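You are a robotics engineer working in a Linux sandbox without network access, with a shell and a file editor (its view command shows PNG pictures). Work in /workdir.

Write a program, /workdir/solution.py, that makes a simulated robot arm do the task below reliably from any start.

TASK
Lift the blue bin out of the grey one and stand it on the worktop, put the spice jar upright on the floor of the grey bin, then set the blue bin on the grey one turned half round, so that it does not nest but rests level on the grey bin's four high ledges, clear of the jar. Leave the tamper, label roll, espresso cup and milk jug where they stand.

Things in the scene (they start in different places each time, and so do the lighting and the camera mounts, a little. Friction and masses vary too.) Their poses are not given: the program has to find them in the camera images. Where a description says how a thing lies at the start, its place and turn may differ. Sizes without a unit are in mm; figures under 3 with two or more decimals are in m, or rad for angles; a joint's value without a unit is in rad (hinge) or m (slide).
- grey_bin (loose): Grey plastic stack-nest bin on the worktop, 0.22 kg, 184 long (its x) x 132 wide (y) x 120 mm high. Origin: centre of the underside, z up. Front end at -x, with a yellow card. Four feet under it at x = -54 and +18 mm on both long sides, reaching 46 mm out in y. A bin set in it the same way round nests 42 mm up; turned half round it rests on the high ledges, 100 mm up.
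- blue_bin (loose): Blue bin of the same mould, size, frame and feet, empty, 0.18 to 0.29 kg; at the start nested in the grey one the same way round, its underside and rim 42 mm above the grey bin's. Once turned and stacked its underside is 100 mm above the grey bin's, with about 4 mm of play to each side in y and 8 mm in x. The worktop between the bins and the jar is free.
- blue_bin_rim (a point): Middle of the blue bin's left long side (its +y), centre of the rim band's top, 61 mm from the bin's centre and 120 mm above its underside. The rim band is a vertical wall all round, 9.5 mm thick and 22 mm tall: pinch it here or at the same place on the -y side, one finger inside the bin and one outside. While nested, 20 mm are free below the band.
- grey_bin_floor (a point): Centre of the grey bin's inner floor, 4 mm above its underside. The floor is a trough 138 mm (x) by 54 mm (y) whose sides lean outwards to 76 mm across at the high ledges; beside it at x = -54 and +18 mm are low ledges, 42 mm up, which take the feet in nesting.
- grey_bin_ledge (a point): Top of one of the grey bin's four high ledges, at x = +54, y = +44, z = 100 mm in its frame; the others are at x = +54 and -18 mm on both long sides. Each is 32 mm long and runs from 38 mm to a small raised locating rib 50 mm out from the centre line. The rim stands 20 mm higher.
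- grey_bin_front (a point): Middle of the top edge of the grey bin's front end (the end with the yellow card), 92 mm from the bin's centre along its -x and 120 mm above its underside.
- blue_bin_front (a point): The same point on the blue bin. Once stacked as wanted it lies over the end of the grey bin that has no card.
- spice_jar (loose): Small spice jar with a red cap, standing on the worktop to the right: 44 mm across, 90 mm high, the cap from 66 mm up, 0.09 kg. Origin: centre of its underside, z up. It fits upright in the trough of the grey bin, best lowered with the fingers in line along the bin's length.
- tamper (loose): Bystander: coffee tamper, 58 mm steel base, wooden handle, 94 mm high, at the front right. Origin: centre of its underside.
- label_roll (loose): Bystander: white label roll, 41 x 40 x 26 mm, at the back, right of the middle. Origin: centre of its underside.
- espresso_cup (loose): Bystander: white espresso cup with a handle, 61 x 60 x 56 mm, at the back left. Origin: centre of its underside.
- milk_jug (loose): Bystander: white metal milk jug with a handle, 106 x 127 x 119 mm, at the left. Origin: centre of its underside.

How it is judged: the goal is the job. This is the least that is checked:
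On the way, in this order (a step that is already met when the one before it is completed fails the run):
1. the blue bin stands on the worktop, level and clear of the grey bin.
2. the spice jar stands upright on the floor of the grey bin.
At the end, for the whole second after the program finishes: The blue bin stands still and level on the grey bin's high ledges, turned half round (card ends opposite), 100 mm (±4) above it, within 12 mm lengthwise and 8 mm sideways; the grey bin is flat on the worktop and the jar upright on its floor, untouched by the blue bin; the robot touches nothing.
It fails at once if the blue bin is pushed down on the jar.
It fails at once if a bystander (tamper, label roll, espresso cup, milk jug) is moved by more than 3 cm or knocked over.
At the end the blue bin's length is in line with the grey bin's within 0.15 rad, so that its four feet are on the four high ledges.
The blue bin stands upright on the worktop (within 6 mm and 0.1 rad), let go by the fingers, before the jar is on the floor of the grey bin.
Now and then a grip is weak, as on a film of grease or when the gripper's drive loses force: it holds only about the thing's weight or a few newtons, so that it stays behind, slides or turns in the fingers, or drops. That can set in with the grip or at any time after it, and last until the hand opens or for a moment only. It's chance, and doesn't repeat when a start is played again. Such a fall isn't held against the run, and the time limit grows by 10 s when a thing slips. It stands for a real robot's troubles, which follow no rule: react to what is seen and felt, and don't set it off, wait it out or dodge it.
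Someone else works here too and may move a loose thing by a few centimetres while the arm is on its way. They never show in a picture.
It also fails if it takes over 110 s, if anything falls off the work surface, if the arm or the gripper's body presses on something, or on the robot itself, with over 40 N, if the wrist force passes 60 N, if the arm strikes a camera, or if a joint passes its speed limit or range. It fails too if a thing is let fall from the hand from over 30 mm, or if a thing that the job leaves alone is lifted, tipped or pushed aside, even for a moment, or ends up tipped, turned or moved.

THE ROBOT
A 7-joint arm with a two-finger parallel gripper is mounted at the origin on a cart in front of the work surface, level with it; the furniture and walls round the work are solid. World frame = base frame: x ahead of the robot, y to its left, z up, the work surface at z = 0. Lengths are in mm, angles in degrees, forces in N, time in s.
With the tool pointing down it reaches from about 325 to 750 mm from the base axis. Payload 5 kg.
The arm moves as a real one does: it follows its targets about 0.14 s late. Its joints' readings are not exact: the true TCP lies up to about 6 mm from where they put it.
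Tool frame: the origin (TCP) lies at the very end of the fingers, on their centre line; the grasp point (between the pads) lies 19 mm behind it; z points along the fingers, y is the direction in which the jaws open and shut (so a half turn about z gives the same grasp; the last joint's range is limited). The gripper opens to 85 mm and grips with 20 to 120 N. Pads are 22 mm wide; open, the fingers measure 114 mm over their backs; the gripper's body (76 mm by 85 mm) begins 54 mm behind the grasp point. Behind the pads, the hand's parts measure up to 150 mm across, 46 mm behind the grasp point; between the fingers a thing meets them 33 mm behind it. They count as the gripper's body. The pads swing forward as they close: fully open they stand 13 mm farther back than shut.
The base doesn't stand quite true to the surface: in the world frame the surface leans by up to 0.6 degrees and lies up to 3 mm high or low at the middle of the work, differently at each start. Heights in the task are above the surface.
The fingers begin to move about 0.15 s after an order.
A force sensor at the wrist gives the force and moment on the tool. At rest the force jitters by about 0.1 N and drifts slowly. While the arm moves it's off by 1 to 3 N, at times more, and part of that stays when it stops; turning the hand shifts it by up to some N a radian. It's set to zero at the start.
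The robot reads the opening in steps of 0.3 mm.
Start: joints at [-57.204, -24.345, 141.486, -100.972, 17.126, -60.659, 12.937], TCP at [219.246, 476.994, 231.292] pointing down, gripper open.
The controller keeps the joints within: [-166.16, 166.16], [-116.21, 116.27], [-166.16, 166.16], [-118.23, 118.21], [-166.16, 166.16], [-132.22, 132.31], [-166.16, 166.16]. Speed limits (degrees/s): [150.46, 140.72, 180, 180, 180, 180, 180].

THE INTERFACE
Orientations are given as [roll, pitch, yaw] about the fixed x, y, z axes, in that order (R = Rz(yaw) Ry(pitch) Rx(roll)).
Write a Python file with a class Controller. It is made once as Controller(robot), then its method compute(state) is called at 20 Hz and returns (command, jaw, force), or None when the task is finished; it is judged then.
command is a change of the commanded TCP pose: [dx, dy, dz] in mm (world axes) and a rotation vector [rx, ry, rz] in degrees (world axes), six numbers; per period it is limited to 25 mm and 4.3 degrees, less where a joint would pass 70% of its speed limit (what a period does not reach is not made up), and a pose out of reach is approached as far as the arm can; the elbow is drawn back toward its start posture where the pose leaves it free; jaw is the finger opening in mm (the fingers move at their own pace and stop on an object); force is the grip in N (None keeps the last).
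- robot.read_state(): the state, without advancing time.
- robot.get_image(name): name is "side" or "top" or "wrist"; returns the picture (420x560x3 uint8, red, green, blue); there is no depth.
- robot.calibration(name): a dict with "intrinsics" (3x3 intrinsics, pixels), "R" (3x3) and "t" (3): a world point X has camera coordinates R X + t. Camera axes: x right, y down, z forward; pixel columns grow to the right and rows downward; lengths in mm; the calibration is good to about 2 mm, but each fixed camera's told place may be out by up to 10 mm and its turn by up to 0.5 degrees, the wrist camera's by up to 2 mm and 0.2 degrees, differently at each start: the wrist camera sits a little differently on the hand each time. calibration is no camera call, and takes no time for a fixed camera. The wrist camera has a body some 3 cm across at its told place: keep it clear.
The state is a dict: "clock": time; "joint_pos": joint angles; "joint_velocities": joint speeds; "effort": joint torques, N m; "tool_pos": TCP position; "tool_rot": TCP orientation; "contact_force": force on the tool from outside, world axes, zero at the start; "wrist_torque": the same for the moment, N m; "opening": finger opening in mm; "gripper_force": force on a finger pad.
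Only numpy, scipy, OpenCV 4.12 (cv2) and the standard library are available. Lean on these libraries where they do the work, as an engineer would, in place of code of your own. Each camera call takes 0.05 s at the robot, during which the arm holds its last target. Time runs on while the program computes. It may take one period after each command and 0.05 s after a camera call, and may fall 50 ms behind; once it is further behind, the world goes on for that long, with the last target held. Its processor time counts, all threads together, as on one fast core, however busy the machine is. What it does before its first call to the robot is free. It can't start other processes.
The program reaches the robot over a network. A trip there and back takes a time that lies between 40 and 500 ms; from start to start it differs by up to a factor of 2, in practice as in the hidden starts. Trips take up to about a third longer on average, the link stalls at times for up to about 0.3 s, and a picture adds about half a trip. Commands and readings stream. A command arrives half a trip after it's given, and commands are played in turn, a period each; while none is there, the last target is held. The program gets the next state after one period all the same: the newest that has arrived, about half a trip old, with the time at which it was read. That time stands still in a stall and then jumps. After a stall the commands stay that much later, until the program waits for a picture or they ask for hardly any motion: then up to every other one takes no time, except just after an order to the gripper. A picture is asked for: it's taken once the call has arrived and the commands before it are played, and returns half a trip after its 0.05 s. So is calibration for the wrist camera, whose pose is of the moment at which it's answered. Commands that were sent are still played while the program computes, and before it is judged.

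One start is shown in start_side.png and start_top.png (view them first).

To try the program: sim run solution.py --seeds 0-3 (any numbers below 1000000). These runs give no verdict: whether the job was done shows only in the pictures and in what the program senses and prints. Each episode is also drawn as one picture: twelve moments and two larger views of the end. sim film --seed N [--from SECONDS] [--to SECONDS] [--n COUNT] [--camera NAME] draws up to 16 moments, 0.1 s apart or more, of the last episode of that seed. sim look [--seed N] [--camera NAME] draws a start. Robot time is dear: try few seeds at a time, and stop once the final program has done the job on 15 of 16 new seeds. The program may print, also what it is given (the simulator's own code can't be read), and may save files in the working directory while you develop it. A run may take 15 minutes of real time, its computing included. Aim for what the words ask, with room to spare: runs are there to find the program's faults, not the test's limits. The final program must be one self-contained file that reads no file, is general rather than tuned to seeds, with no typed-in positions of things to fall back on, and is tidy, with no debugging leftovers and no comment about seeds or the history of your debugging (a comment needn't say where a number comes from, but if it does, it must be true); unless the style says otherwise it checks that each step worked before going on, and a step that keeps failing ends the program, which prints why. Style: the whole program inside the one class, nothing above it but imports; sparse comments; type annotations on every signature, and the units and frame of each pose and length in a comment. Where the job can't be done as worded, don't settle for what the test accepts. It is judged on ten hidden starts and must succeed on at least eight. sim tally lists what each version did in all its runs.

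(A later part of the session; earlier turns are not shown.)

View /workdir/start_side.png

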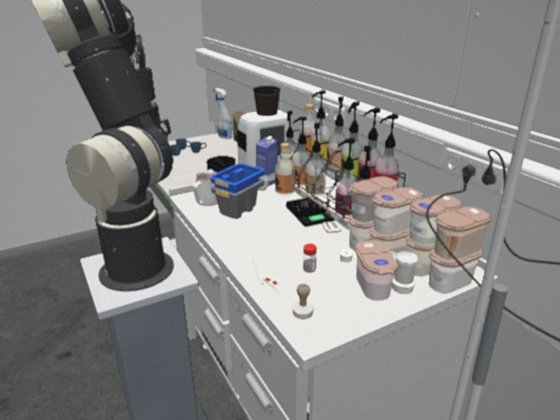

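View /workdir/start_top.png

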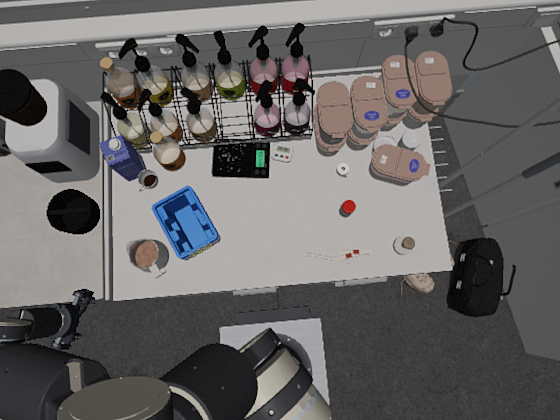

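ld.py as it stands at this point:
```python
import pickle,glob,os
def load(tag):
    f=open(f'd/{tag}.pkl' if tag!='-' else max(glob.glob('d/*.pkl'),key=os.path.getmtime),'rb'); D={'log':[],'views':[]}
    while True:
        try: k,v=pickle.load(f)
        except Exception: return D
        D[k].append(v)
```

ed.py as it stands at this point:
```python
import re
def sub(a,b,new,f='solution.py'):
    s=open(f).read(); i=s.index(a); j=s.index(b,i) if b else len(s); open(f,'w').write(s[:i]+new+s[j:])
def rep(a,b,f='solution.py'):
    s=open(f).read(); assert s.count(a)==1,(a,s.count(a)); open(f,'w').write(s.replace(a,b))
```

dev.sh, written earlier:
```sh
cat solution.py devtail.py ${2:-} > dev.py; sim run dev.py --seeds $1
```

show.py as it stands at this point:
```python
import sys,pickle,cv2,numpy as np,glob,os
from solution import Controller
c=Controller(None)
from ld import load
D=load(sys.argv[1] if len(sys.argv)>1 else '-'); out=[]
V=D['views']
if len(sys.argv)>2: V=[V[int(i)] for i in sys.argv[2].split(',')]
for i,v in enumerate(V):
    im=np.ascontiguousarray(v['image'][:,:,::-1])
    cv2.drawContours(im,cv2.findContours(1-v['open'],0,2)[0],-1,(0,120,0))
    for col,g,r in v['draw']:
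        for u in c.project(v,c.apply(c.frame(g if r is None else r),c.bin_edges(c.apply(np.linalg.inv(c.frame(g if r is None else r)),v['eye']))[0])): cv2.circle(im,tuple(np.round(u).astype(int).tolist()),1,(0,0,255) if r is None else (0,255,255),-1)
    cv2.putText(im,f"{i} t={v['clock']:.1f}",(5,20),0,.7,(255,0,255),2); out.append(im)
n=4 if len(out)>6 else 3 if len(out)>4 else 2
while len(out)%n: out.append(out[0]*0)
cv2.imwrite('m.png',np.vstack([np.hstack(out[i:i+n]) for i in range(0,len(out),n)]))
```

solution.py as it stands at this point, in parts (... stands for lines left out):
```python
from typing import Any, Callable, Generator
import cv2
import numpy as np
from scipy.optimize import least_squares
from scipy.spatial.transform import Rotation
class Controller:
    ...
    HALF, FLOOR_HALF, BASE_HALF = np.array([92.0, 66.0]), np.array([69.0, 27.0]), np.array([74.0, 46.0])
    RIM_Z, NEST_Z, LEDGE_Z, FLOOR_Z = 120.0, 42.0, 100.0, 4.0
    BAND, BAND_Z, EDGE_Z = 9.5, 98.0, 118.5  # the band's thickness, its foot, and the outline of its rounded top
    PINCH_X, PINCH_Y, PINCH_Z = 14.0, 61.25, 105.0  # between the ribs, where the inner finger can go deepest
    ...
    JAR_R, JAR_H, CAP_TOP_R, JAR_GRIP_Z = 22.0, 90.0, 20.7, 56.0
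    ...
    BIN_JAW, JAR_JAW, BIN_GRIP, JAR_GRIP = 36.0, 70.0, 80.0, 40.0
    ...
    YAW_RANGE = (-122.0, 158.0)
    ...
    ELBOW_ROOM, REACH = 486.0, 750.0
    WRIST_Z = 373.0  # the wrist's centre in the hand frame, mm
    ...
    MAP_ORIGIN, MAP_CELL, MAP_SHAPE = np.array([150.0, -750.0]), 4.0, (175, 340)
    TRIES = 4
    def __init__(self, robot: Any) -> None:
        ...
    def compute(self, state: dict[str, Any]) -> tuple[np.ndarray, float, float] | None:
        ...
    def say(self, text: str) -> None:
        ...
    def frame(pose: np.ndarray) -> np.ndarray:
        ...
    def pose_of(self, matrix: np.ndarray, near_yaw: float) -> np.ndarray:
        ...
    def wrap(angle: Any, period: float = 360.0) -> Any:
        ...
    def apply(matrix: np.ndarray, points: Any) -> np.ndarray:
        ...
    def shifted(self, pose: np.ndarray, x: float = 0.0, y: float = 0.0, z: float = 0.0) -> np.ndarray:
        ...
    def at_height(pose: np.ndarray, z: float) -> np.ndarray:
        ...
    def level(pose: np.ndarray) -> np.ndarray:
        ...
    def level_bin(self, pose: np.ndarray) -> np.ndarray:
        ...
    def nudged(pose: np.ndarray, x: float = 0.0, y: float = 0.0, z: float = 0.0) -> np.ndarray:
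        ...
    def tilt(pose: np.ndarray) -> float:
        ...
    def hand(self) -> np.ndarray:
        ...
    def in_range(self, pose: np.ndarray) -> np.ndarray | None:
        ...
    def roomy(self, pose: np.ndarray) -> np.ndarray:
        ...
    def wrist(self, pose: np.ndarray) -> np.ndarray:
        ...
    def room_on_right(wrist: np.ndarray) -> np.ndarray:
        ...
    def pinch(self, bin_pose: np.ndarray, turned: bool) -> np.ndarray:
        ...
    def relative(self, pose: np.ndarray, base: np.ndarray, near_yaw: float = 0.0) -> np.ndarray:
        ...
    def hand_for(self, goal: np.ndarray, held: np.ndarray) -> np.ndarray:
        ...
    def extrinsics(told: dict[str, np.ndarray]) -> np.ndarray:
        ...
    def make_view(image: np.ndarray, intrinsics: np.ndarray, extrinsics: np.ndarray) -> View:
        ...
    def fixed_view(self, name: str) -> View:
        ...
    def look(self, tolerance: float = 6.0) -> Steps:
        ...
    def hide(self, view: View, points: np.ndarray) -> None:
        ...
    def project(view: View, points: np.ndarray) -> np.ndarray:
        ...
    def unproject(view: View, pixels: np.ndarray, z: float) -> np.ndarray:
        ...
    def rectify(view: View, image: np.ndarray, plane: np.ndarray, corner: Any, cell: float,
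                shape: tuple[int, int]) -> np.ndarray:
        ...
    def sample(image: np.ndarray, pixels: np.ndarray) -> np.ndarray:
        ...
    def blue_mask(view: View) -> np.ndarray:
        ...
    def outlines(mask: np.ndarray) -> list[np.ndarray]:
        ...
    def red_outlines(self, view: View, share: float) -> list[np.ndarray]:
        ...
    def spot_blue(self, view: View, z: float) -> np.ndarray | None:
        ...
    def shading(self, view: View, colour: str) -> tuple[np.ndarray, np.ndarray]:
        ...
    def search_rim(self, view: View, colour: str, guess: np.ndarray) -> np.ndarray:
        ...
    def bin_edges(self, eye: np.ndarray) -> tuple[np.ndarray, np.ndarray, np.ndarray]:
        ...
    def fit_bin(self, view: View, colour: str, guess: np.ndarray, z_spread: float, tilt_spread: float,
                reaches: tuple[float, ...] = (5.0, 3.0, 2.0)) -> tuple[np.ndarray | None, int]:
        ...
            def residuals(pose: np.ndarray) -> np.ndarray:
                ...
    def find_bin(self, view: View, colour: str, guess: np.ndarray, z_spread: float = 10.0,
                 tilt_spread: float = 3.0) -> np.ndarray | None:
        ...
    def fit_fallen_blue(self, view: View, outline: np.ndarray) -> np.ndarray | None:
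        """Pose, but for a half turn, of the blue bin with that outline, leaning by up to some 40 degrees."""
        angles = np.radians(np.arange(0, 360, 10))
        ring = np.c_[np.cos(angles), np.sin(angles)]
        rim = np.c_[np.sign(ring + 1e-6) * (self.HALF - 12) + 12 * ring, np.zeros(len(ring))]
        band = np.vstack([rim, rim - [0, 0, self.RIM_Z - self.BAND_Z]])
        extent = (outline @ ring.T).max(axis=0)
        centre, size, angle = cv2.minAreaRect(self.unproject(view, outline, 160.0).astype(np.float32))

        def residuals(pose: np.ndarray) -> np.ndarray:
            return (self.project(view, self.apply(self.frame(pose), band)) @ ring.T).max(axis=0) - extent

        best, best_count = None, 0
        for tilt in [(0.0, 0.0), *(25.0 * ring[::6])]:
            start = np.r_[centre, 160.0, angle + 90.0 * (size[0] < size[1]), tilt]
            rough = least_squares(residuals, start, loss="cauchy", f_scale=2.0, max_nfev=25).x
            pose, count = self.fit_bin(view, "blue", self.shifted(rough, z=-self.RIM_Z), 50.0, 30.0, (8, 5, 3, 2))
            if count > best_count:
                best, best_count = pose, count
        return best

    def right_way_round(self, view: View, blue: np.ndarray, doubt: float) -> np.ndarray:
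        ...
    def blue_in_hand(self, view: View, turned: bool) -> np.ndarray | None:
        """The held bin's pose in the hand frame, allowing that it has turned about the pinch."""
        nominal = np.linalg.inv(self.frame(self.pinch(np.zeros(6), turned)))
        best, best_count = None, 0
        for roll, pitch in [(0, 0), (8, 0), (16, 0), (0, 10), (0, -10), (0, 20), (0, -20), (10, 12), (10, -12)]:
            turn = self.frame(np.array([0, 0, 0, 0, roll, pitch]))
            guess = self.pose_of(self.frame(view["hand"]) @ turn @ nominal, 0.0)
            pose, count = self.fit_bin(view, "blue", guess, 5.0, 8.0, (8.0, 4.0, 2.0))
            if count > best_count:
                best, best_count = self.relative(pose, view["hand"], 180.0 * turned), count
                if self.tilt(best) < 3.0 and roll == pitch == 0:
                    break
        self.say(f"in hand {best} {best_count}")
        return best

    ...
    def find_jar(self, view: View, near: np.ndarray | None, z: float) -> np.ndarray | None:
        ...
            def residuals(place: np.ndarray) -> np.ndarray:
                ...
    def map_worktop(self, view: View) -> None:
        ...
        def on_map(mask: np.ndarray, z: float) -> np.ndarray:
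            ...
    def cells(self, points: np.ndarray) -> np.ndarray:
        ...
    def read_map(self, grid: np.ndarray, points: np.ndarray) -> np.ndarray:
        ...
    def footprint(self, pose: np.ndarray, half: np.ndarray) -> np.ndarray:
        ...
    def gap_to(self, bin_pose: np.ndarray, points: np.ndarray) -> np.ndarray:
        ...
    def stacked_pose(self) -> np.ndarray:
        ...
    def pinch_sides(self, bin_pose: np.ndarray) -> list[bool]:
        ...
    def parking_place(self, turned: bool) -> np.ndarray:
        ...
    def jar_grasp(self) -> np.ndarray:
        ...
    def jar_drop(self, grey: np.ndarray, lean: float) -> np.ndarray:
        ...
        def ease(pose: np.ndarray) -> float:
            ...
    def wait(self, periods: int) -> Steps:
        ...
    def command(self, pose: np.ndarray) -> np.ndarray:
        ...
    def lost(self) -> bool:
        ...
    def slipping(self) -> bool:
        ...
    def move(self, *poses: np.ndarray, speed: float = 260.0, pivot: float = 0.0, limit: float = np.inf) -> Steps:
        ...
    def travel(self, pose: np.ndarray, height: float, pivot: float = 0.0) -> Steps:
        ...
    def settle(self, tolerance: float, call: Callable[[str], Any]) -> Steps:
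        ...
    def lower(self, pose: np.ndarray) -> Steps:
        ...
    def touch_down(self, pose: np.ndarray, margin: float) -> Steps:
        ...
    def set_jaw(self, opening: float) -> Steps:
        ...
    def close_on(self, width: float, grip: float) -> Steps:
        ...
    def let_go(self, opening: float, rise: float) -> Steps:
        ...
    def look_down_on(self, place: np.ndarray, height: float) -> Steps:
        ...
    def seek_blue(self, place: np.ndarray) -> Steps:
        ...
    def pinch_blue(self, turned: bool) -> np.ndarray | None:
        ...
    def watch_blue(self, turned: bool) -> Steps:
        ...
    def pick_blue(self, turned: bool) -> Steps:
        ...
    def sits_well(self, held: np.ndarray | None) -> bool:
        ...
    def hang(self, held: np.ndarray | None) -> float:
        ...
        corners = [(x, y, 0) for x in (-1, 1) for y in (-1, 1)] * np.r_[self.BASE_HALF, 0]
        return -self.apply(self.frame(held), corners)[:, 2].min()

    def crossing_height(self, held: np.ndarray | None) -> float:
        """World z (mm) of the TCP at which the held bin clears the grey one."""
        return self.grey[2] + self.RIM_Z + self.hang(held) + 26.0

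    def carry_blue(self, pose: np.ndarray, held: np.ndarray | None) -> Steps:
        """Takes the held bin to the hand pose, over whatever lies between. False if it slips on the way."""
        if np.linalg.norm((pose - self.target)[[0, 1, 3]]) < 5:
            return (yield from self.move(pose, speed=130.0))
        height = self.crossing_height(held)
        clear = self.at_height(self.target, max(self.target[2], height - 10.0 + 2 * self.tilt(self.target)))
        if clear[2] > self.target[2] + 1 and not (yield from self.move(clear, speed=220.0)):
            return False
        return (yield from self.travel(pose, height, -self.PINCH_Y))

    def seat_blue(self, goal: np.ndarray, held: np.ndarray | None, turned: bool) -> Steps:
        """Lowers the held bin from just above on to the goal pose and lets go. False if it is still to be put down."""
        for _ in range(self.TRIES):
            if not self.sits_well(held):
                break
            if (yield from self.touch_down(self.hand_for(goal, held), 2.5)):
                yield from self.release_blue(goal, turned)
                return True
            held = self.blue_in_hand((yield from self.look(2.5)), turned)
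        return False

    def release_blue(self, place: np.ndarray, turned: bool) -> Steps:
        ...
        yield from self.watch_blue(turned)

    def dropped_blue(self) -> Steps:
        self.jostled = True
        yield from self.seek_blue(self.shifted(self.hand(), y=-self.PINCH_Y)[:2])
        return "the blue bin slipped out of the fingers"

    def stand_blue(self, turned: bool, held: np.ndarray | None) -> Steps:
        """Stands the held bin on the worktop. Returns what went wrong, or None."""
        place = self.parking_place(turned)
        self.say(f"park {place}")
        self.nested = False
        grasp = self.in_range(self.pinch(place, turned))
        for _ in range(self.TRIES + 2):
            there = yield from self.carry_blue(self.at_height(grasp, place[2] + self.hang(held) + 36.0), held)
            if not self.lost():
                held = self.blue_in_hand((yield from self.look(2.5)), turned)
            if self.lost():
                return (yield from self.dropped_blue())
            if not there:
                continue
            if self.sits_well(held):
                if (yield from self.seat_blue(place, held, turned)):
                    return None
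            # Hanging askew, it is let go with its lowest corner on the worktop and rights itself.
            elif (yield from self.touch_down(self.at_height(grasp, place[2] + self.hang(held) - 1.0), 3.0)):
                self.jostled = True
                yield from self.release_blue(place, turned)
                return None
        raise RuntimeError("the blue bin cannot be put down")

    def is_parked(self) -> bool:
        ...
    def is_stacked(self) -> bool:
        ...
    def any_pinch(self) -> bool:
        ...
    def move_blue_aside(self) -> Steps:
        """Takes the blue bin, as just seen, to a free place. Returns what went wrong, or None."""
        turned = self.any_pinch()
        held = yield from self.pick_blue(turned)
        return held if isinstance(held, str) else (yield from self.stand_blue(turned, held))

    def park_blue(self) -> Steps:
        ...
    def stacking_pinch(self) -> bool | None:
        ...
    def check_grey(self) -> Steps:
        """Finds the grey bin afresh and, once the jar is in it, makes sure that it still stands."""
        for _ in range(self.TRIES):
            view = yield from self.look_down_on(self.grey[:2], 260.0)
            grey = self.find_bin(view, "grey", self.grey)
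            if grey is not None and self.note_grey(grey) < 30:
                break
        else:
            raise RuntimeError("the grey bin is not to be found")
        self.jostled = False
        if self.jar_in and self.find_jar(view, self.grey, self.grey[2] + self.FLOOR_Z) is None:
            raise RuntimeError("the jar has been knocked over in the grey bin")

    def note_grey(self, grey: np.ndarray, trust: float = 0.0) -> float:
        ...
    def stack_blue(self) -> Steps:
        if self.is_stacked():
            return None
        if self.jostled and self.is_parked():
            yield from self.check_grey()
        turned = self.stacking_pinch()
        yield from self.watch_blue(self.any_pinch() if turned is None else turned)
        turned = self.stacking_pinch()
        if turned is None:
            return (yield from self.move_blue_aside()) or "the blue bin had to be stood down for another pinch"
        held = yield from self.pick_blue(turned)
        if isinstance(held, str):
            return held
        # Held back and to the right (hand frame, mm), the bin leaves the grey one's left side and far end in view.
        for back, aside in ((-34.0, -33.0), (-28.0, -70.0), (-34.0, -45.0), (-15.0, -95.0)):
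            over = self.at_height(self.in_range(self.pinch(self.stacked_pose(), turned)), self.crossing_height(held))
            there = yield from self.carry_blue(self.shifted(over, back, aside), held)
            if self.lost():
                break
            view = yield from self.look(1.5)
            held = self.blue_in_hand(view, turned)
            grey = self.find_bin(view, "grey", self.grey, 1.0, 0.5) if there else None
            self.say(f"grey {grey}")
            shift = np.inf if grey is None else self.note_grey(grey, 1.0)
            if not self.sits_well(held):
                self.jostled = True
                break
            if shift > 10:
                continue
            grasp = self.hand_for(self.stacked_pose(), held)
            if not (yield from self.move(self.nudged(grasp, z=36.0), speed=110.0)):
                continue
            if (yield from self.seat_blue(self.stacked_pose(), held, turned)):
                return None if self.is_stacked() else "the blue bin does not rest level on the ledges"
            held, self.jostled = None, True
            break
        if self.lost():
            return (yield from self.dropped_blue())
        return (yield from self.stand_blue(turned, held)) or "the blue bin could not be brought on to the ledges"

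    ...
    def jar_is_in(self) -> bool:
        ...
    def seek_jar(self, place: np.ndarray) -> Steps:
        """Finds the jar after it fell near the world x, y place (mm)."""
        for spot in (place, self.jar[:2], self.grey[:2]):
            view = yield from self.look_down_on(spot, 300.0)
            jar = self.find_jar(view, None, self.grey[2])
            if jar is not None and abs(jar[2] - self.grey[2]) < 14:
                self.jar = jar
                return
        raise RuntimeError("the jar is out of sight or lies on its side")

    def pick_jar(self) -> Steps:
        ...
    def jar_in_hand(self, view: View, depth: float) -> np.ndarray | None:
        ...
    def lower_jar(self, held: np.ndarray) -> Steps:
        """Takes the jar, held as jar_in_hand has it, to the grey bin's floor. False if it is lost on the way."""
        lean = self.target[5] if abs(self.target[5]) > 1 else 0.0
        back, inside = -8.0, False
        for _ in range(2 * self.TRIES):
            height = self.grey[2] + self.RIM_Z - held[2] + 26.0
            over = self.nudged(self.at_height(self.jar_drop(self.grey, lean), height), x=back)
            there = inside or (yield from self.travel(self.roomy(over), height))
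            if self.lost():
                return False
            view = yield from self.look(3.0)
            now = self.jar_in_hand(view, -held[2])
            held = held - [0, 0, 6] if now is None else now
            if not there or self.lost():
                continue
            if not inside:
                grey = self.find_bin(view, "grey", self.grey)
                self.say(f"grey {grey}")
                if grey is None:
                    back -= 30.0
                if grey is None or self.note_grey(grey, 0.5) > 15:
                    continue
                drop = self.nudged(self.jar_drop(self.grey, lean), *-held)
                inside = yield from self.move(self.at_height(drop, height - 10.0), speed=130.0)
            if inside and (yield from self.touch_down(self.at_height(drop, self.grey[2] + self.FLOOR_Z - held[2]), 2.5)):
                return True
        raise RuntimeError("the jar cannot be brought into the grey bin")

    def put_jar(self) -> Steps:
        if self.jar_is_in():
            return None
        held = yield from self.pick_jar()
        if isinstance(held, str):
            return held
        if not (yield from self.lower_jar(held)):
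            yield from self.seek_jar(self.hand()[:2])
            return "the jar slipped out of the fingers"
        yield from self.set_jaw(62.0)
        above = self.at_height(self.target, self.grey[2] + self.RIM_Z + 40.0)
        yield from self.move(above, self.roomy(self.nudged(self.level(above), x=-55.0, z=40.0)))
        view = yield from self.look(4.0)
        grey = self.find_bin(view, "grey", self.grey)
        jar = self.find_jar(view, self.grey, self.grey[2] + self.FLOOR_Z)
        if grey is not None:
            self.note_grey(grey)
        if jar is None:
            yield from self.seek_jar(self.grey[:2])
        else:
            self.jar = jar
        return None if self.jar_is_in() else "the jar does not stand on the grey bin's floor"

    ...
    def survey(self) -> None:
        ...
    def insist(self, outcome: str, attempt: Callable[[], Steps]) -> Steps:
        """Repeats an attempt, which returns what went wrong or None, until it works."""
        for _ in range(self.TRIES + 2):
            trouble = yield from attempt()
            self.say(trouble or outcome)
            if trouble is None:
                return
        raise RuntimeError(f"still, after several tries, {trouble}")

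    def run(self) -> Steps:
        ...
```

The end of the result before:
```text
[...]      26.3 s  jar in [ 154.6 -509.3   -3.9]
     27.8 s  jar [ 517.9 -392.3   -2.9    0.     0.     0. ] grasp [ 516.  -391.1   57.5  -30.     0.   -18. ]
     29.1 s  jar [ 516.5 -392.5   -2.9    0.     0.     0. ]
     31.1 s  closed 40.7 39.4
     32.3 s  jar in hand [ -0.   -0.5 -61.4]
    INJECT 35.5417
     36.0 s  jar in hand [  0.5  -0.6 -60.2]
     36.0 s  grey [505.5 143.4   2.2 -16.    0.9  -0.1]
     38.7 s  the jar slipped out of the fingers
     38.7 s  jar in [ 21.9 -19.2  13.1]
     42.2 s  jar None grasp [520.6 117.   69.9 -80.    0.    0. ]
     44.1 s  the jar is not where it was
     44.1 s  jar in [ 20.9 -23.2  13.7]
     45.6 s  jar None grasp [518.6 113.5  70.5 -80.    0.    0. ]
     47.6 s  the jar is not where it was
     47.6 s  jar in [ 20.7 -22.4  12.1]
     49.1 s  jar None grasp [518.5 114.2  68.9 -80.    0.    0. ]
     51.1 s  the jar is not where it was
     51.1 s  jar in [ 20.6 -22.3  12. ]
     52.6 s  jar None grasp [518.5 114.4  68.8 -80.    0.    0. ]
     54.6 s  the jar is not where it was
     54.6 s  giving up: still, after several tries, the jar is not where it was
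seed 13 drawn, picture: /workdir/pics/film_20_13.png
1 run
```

```bash
cd /workdir; python3 - <<'E'
from ld import load
import cv2,numpy as np
ims=[]
for tag,sel in (('1914173_91',slice(-7,-3)),('1921913_8',slice(-7,-3)),('1925239_85',slice(-10,-6))):
    for v in load(tag)['views'][sel]: ims.append(cv2.putText(v['image'][...,::-1].copy(),f"{v['clock']:.1f}",(5,20),0,.7,(255,0,255),2))
cv2.imwrite('m.png',np.vstack([np.hstack(ims[i:i+4]) for i in (0,4,8)]))
E
sim film --seed 10 --from 46.5 --to 52 --n 12 --camera side; sim film --seed 11 --from 10.3 --to 17 --n 12 --camera side
```

View /workdir/m.png

```text
picture: /workdir/pics/part_2_10.png
picture: /workdir/pics/part_3_11.png
```

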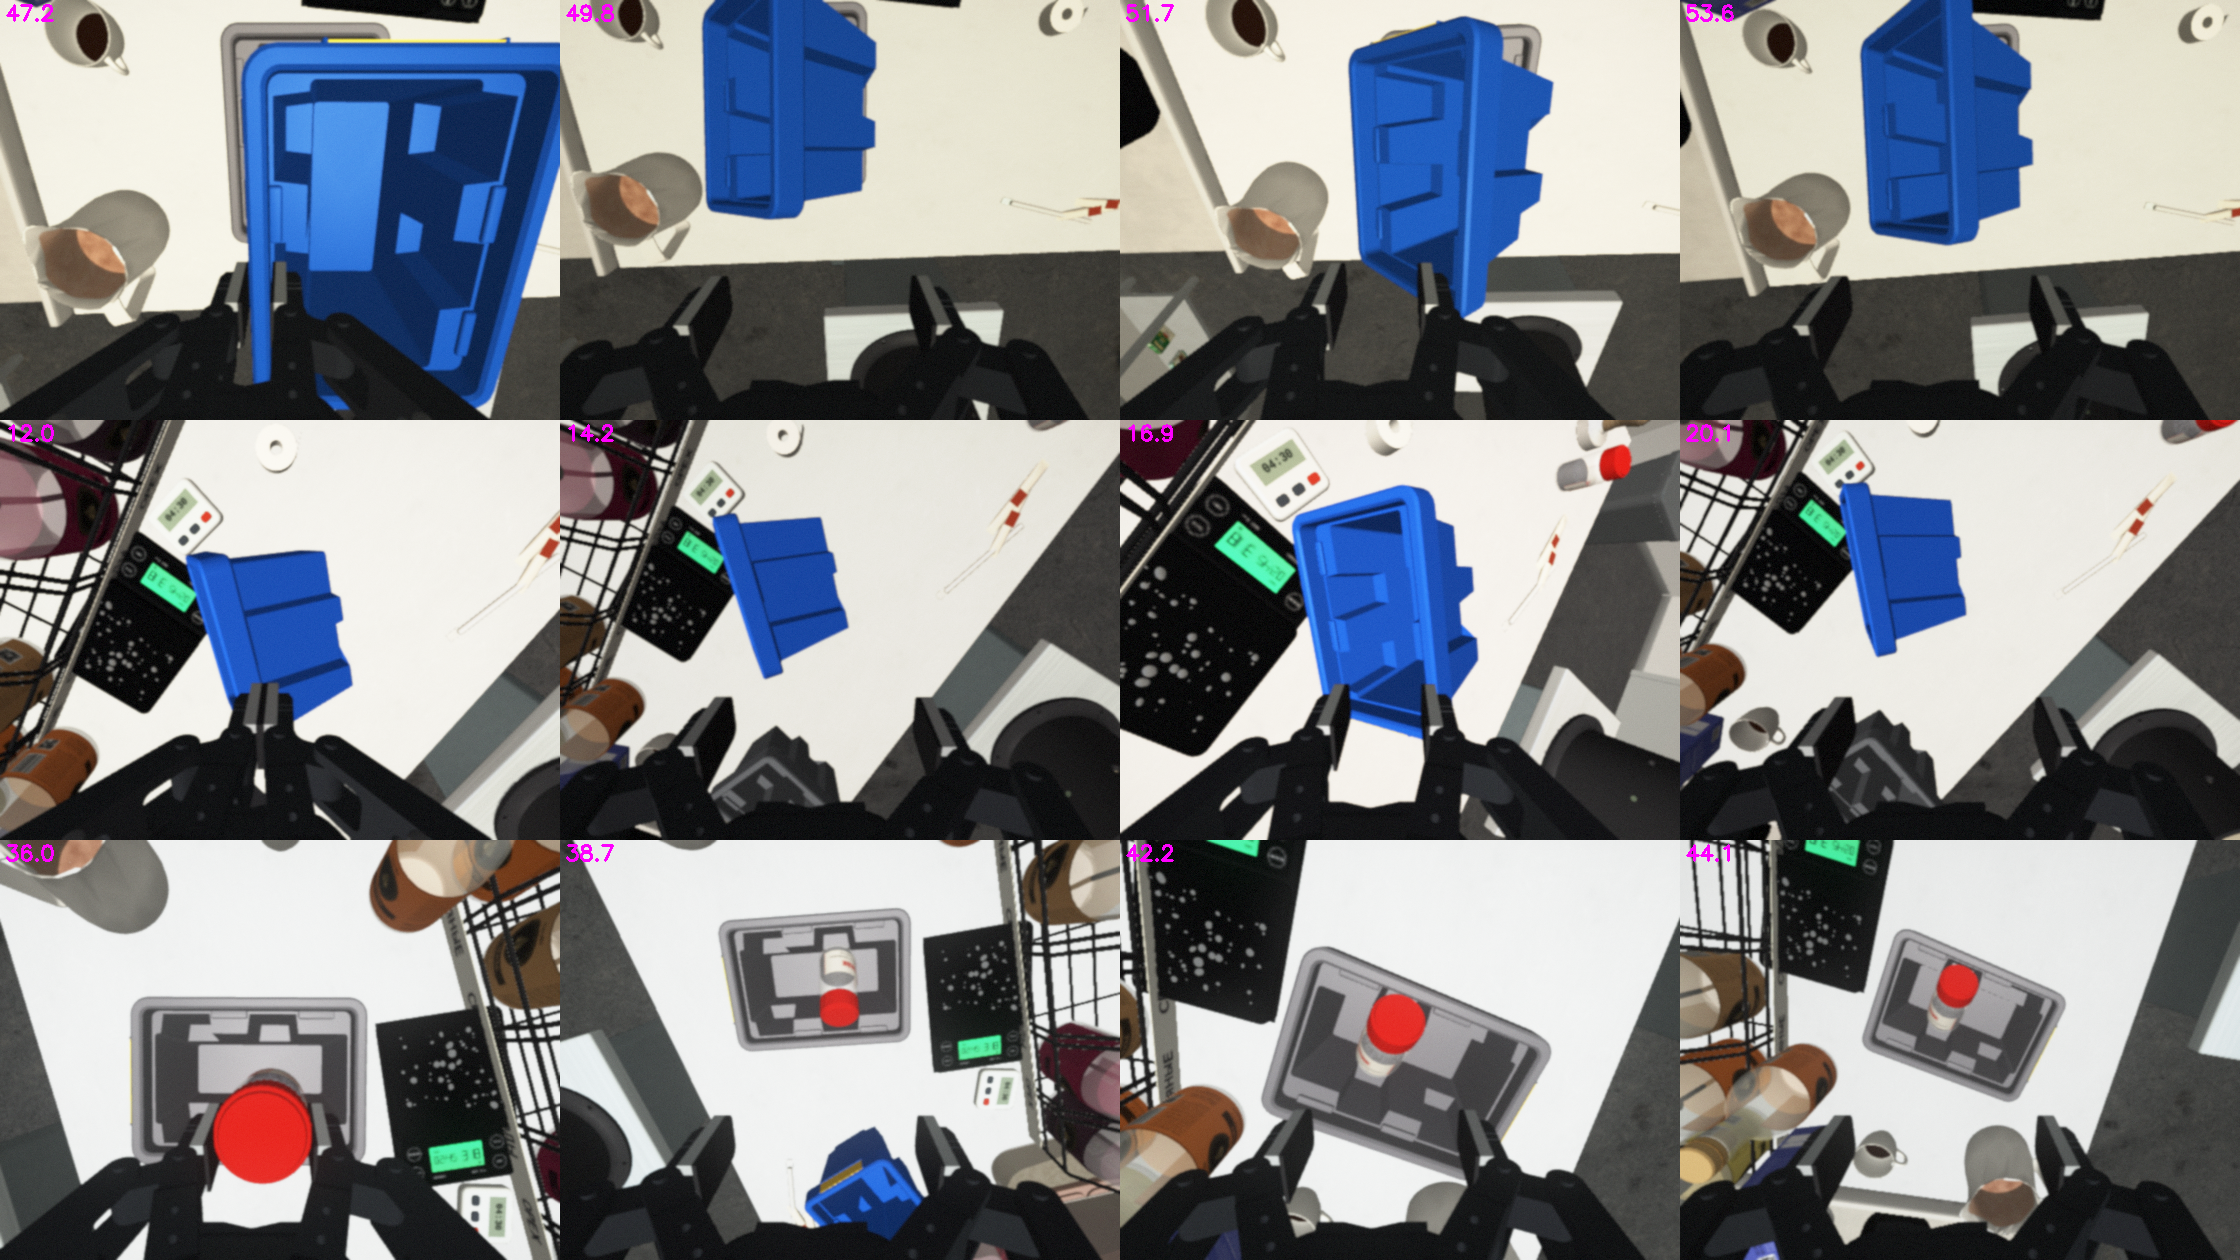

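```bash
cd /workdir; python3 - <<'E'
from ed import *
rep('''    def carry_blue(self, pose: np.ndarray, held: np.ndarray | None) -> Steps:
        """Takes the held bin to the hand pose, over whatever lies between. False if it slips on the way."""
''','''    def carry_blue(self, pose: np.ndarray, held: np.ndarray | None, press_on: bool) -> Steps:
        """Takes the held bin to the hand pose, over whatever lies between.

        False if it is lost on the way or, unless told to press on, if the grip weakens.
        """
        if press_on:
            self.firm = 0.0
''')
rep('''    def stand_blue(self, turned: bool, held: np.ndarray | None) -> Steps:
        """Stands the held bin on the worktop. Returns what went wrong, or None."""
        place = self.parking_place(turned)
''','''    def stand_blue(self, place: np.ndarray, turned: bool, held: np.ndarray | None) -> Steps:
        """Stands the held bin on the worktop at that pose. Returns what went wrong, or None."""
''')
rep('''        for _ in range(self.TRIES + 2):
            there = yield from self.carry_blue(self.at_height(grasp, place[2] + self.hang(held) + 36.0), held)
            if not self.lost():
''','''        for _ in range(self.TRIES):
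            if (yield from self.carry_blue(self.at_height(grasp, place[2] + self.hang(held) + 34.0), held, True)):
''')
rep('''            if not there:
                continue
            if self.sits_well''','''            if self.sits_well''')
rep('''        return held if isinstance(held, str) else (yield from self.stand_blue(turned, held))''','''        if isinstance(held, str):
            return held
        return (yield from self.stand_blue(self.parking_place(turned), turned, held))''')
sub("        # Held back and to the right","            view = yield from self.look(1.5)",'''        start = self.target
        # Held back and to the right (hand frame, mm), the bin leaves the grey one's left side and far end in view.
        for back, aside in ((-34.0, -33.0), (-28.0, -70.0), (-34.0, -45.0), (-15.0, -95.0)):
            over = self.at_height(self.in_range(self.pinch(self.stacked_pose(), turned)), self.crossing_height(held))
            over = self.shifted(over, back, aside)
            if not (yield from self.carry_blue(over, held, False)) and not self.lost():
                # The grip is weakening: make for the nearer support.
                if self.is_parked() and np.linalg.norm(self.target - start) < np.linalg.norm(self.target - over) + 140:
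                    trouble = yield from self.stand_blue(self.level_bin(self.blue), turned, held)
                    return trouble or "the grip on the blue bin weakened"
                yield from self.carry_blue(over, held, True)
            if self.lost():
                break
''')
rep(" 1.0, 0.5) if there else None"," 1.0, 0.5)")
rep('''        return (yield from self.stand_blue(turned, held)) or "the blue bin could not''','''        trouble = yield from self.stand_blue(self.parking_place(turned), turned, held)
        return trouble or "the blue bin could not''')
rep('''        if np.linalg.norm((pose - self.target)[[0, 1, 3]]) < 5:
            return (yield from self.move(pose, speed=130.0))''','''        if np.linalg.norm((pose - self.target)[[0, 1, 3]]) < 5:
            return (yield from self.move(pose))''')
rep("back, inside = -8.0, False","back, inside = 0.0, False")
rep('''            there = inside or (yield from self.travel(self.roomy(over), height))
            if self.lost():
                return False
''','''            if not inside:
                self.firm = 0.0  # should the grip weaken up here, pressing on is safer than stopping
                yield from self.travel(self.roomy(over), height)
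            if self.lost():
                return False
''')
rep("            if not there or self.lost():\n                continue\n","            if self.lost():\n                return False\n")
rep('''            if jar is not None and abs(jar[2] - self.grey[2]) < 14:
                self.jar = jar
                return
        raise RuntimeError("the jar is out of sight or lies on its side")''','''            if jar is not None and abs(jar[2] - self.grey[2]) < 14:
                self.jar = jar
                if self.jar_is_in() or self.gap_to(self.grey, jar[:2]) > 0:
                    return
        raise RuntimeError("the jar has fallen over or is out of sight")''')
rep('''        best, best_count = None, 0
        for tilt in''','''        best, best_count = None, 140
        for tilt in''')
E
cat > t5.py <<'E'
import numpy as np,cv2
from ld import load
from solution import Controller
np.set_printoptions(precision=1,suppress=True,linewidth=190)
class C(Controller):
    def fit_bin(s,*a,**k):
        r=super().fit_bin(*a,**k); s.n.append(r[1]); return r
c=C(None)
for tag,sel in (('1914173_91',slice(-6,None)),('1921913_8',slice(-6,None)),('1867924_7',slice(15,18))):
    for v in load(tag)['views'][sel]:
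        v['image']=v['image'].astype('f4'); c.n=[]; print(tag,round(v['clock'],1),c.fit_fallen_blue(v,max(c.outlines(c.blue_mask(v)),key=cv2.contourArea)),c.n)
E
python3 t5.py
cat > i4.py <<'E'

Dev = Controller
class Controller(Dev):
    """Test only: the first stacking is put 17 mm off so the bin lands askew; before that, a force dip is faked on the lift."""
    n=0; dip=0
    def seat_blue(s,goal,held,turned):
        if s.jar_in and goal[2]>50 and s.n==0:
            s.n=1; print('ASKEW')
            yield from s.move(s.hand_for(s.nudged(goal,y=-14,z=24),held),speed=60.); yield from s.wait(8)
            yield from s.set_jaw(30.); yield from s.wait(8)
            yield from s.dropped_blue(); return True
        return (yield from super().seat_blue(goal,held,turned))
    def slipping(s):
        if s.jar_in and s.held and s.dip==0 and s.hand()[2]>190: s.dip=1; print('DIP'); return True
        return super().slipping()
E
bash dev.sh 12 i4.py
```

```text
1914173_91 49.8 None [0, 133, 0, 0, 0, 133, 133]
1914173_91 51.7 None [0, 0, 0, 0, 0, 0, 0]
1914173_91 53.6 None [0, 0, 0, 0, 0, 0, 0]
1914173_91 55.4 None [0, 0, 0, 0, 0, 0, 0]
1914173_91 57.3 None [0, 0, 0, 0, 0, 0, 0]
1914173_91 59.3 [490.  123.  122.5 185.   46.5 -17.4] [0, 155, 0, 0, 0, 0, 0]
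1921913_8 14.2 None [0, 102, 0, 0, 0, 0, 0]
1921913_8 16.9 None [0, 118, 0, 0, 0, 0, 105]
1921913_8 20.1 None [0, 0, 0, 0, 0, 0, 0]
1921913_8 22.0 None [0, 0, 0, 0, 0, 0, 0]
1921913_8 24.0 None [0, 0, 0, 0, 0, 0, 0]
1921913_8 25.9 None [0, 0, 0, 0, 0, 0, 0]
1867924_7 63.9 [ 512.5 -140.3   -4.    79.3   -1.2   -0.2] [259, 253, 248, 248, 259, 259, 254]
1867924_7 65.4 [ 509.5 -141.8   -5.2   79.3   -0.5    0.1] [96, 0, 183, 183, 183, 183, 0]
1867924_7 69.1 [ 509.4 -140.1    8.6   79.1    0.1    0. ] [142, 0, 142, 0, 142, 142, 0]
seed 12: ran (83.63 s, 0.86 s of it while the program computed)
  peaks (forces smoothed over 0.04 s; joint_speed as a share of its limit): {'wrist_N': 47.03, 'joint_speed': 0.49}
  printed:
    tag 1939600_50
      2.7 s  blue [443.7 285.1  40.3   6.5   0.3  -1.3]
      4.2 s  blue [441.8 282.3  39.9   6.6  -0.2  -1. ]
      6.5 s  closed 7.5 79.8
      8.0 s  in hand [ -13.7  -61.2 -104.4   -0.2   -0.3   -0.2] 140
      8.0 s  park [530.   80.   -1.8  90.    0.    0. ]
     11.8 s  in hand [ -13.3  -60.9 -104.    -0.3   -0.2   -0.4] 139
     14.2 s  touch at 2.2
     16.5 s  blue [532.3  83.5   4.2  90.2  -0.6  -0.1]
     16.5 s  the blue bin stands on the worktop
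     16.5 s  jar in [  79.6 -554.3    1.8]
     19.1 s  jar [ 591.8 -262.1    1.4    0.     0.     0. ] grasp [ 583.1 -257.6   56.    60.     0.     0. ]
     20.6 s  jar [ 590.4 -262.2   -0.1    0.     0.     0. ]
     22.6 s  closed 41.6 38.9
     23.9 s  jar in hand [  1.2   0.7 -54.1]
     27.8 s  jar in hand [  1.4   0.7 -53.9]
     27.8 s  grey [439.1 284.6   0.5   6.4  -0.   -0.5]
     34.0 s  touch at -0.3
     36.3 s  jar in [ 0.8 -0.2  5.4]
     36.3 s  the jar stands in the grey bin
     36.3 s  stacked [-69.4 210.2 -95.1 -96.2  -0.6  -0.1]
     40.4 s  blue [533.2  76.8   0.   90.3  -0.9   0.2]
     42.0 s  blue [531.5  75.4  -0.6  90.3  -0.4   0.4]
     44.2 s  closed 7.5 80.4
     45.6 s  in hand [  12.9  -60.9 -103.9  179.8    0.1   -0.2] 131
    DIP
     46.5 s  park [530.6  76.2  -0.7  90.3   0.    0. ]
     48.2 s  in hand [  12.8  -60.9 -103.9  179.8    0.1   -0.2] 138
     51.4 s  touch at 1.6
     53.7 s  blue [533.2  76.6   1.2  90.4  -1.    0. ]
     53.7 s  the grip on the blue bin weakened
     53.7 s  stacked [-68.8 216.7 -98.2 -96.   -1.    0. ]
     55.0 s  blue [532.7  77.7   0.4  90.3  -0.8  -0.6]
     56.5 s  blue [531.1  77.3   0.   90.3  -0.4  -0.6]
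     58.8 s  closed 7.5 80.5
     60.6 s  the blue bin slid in the fingers
     60.6 s  stacked [-67.7 217.2 -99.4 -96.2  -0.4  -0.6]
     62.1 s  blue [532.7  77.1   0.9  90.   -0.9  -0.4]
     63.6 s  blue [531.1  76.4   0.4  90.1  -0.5  -0.2]
     65.8 s  closed 7.5 79.4
     67.2 s  in hand [  13.6  -60.9 -104.7  179.9    0.1   -0.2] 129
     70.9 s  in hand [  15.1  -60.8 -104.4  180.     0.1    0.6] 144
     70.9 s  grey [439.3 286.1  -0.6   6.6   0.   -0. ]
    ASKEW
     82.0 s  giving up: the blue bin is out of sight or lies on its side
seed 12 drawn, picture: /workdir/pics/film_21_12.png
1 run
```

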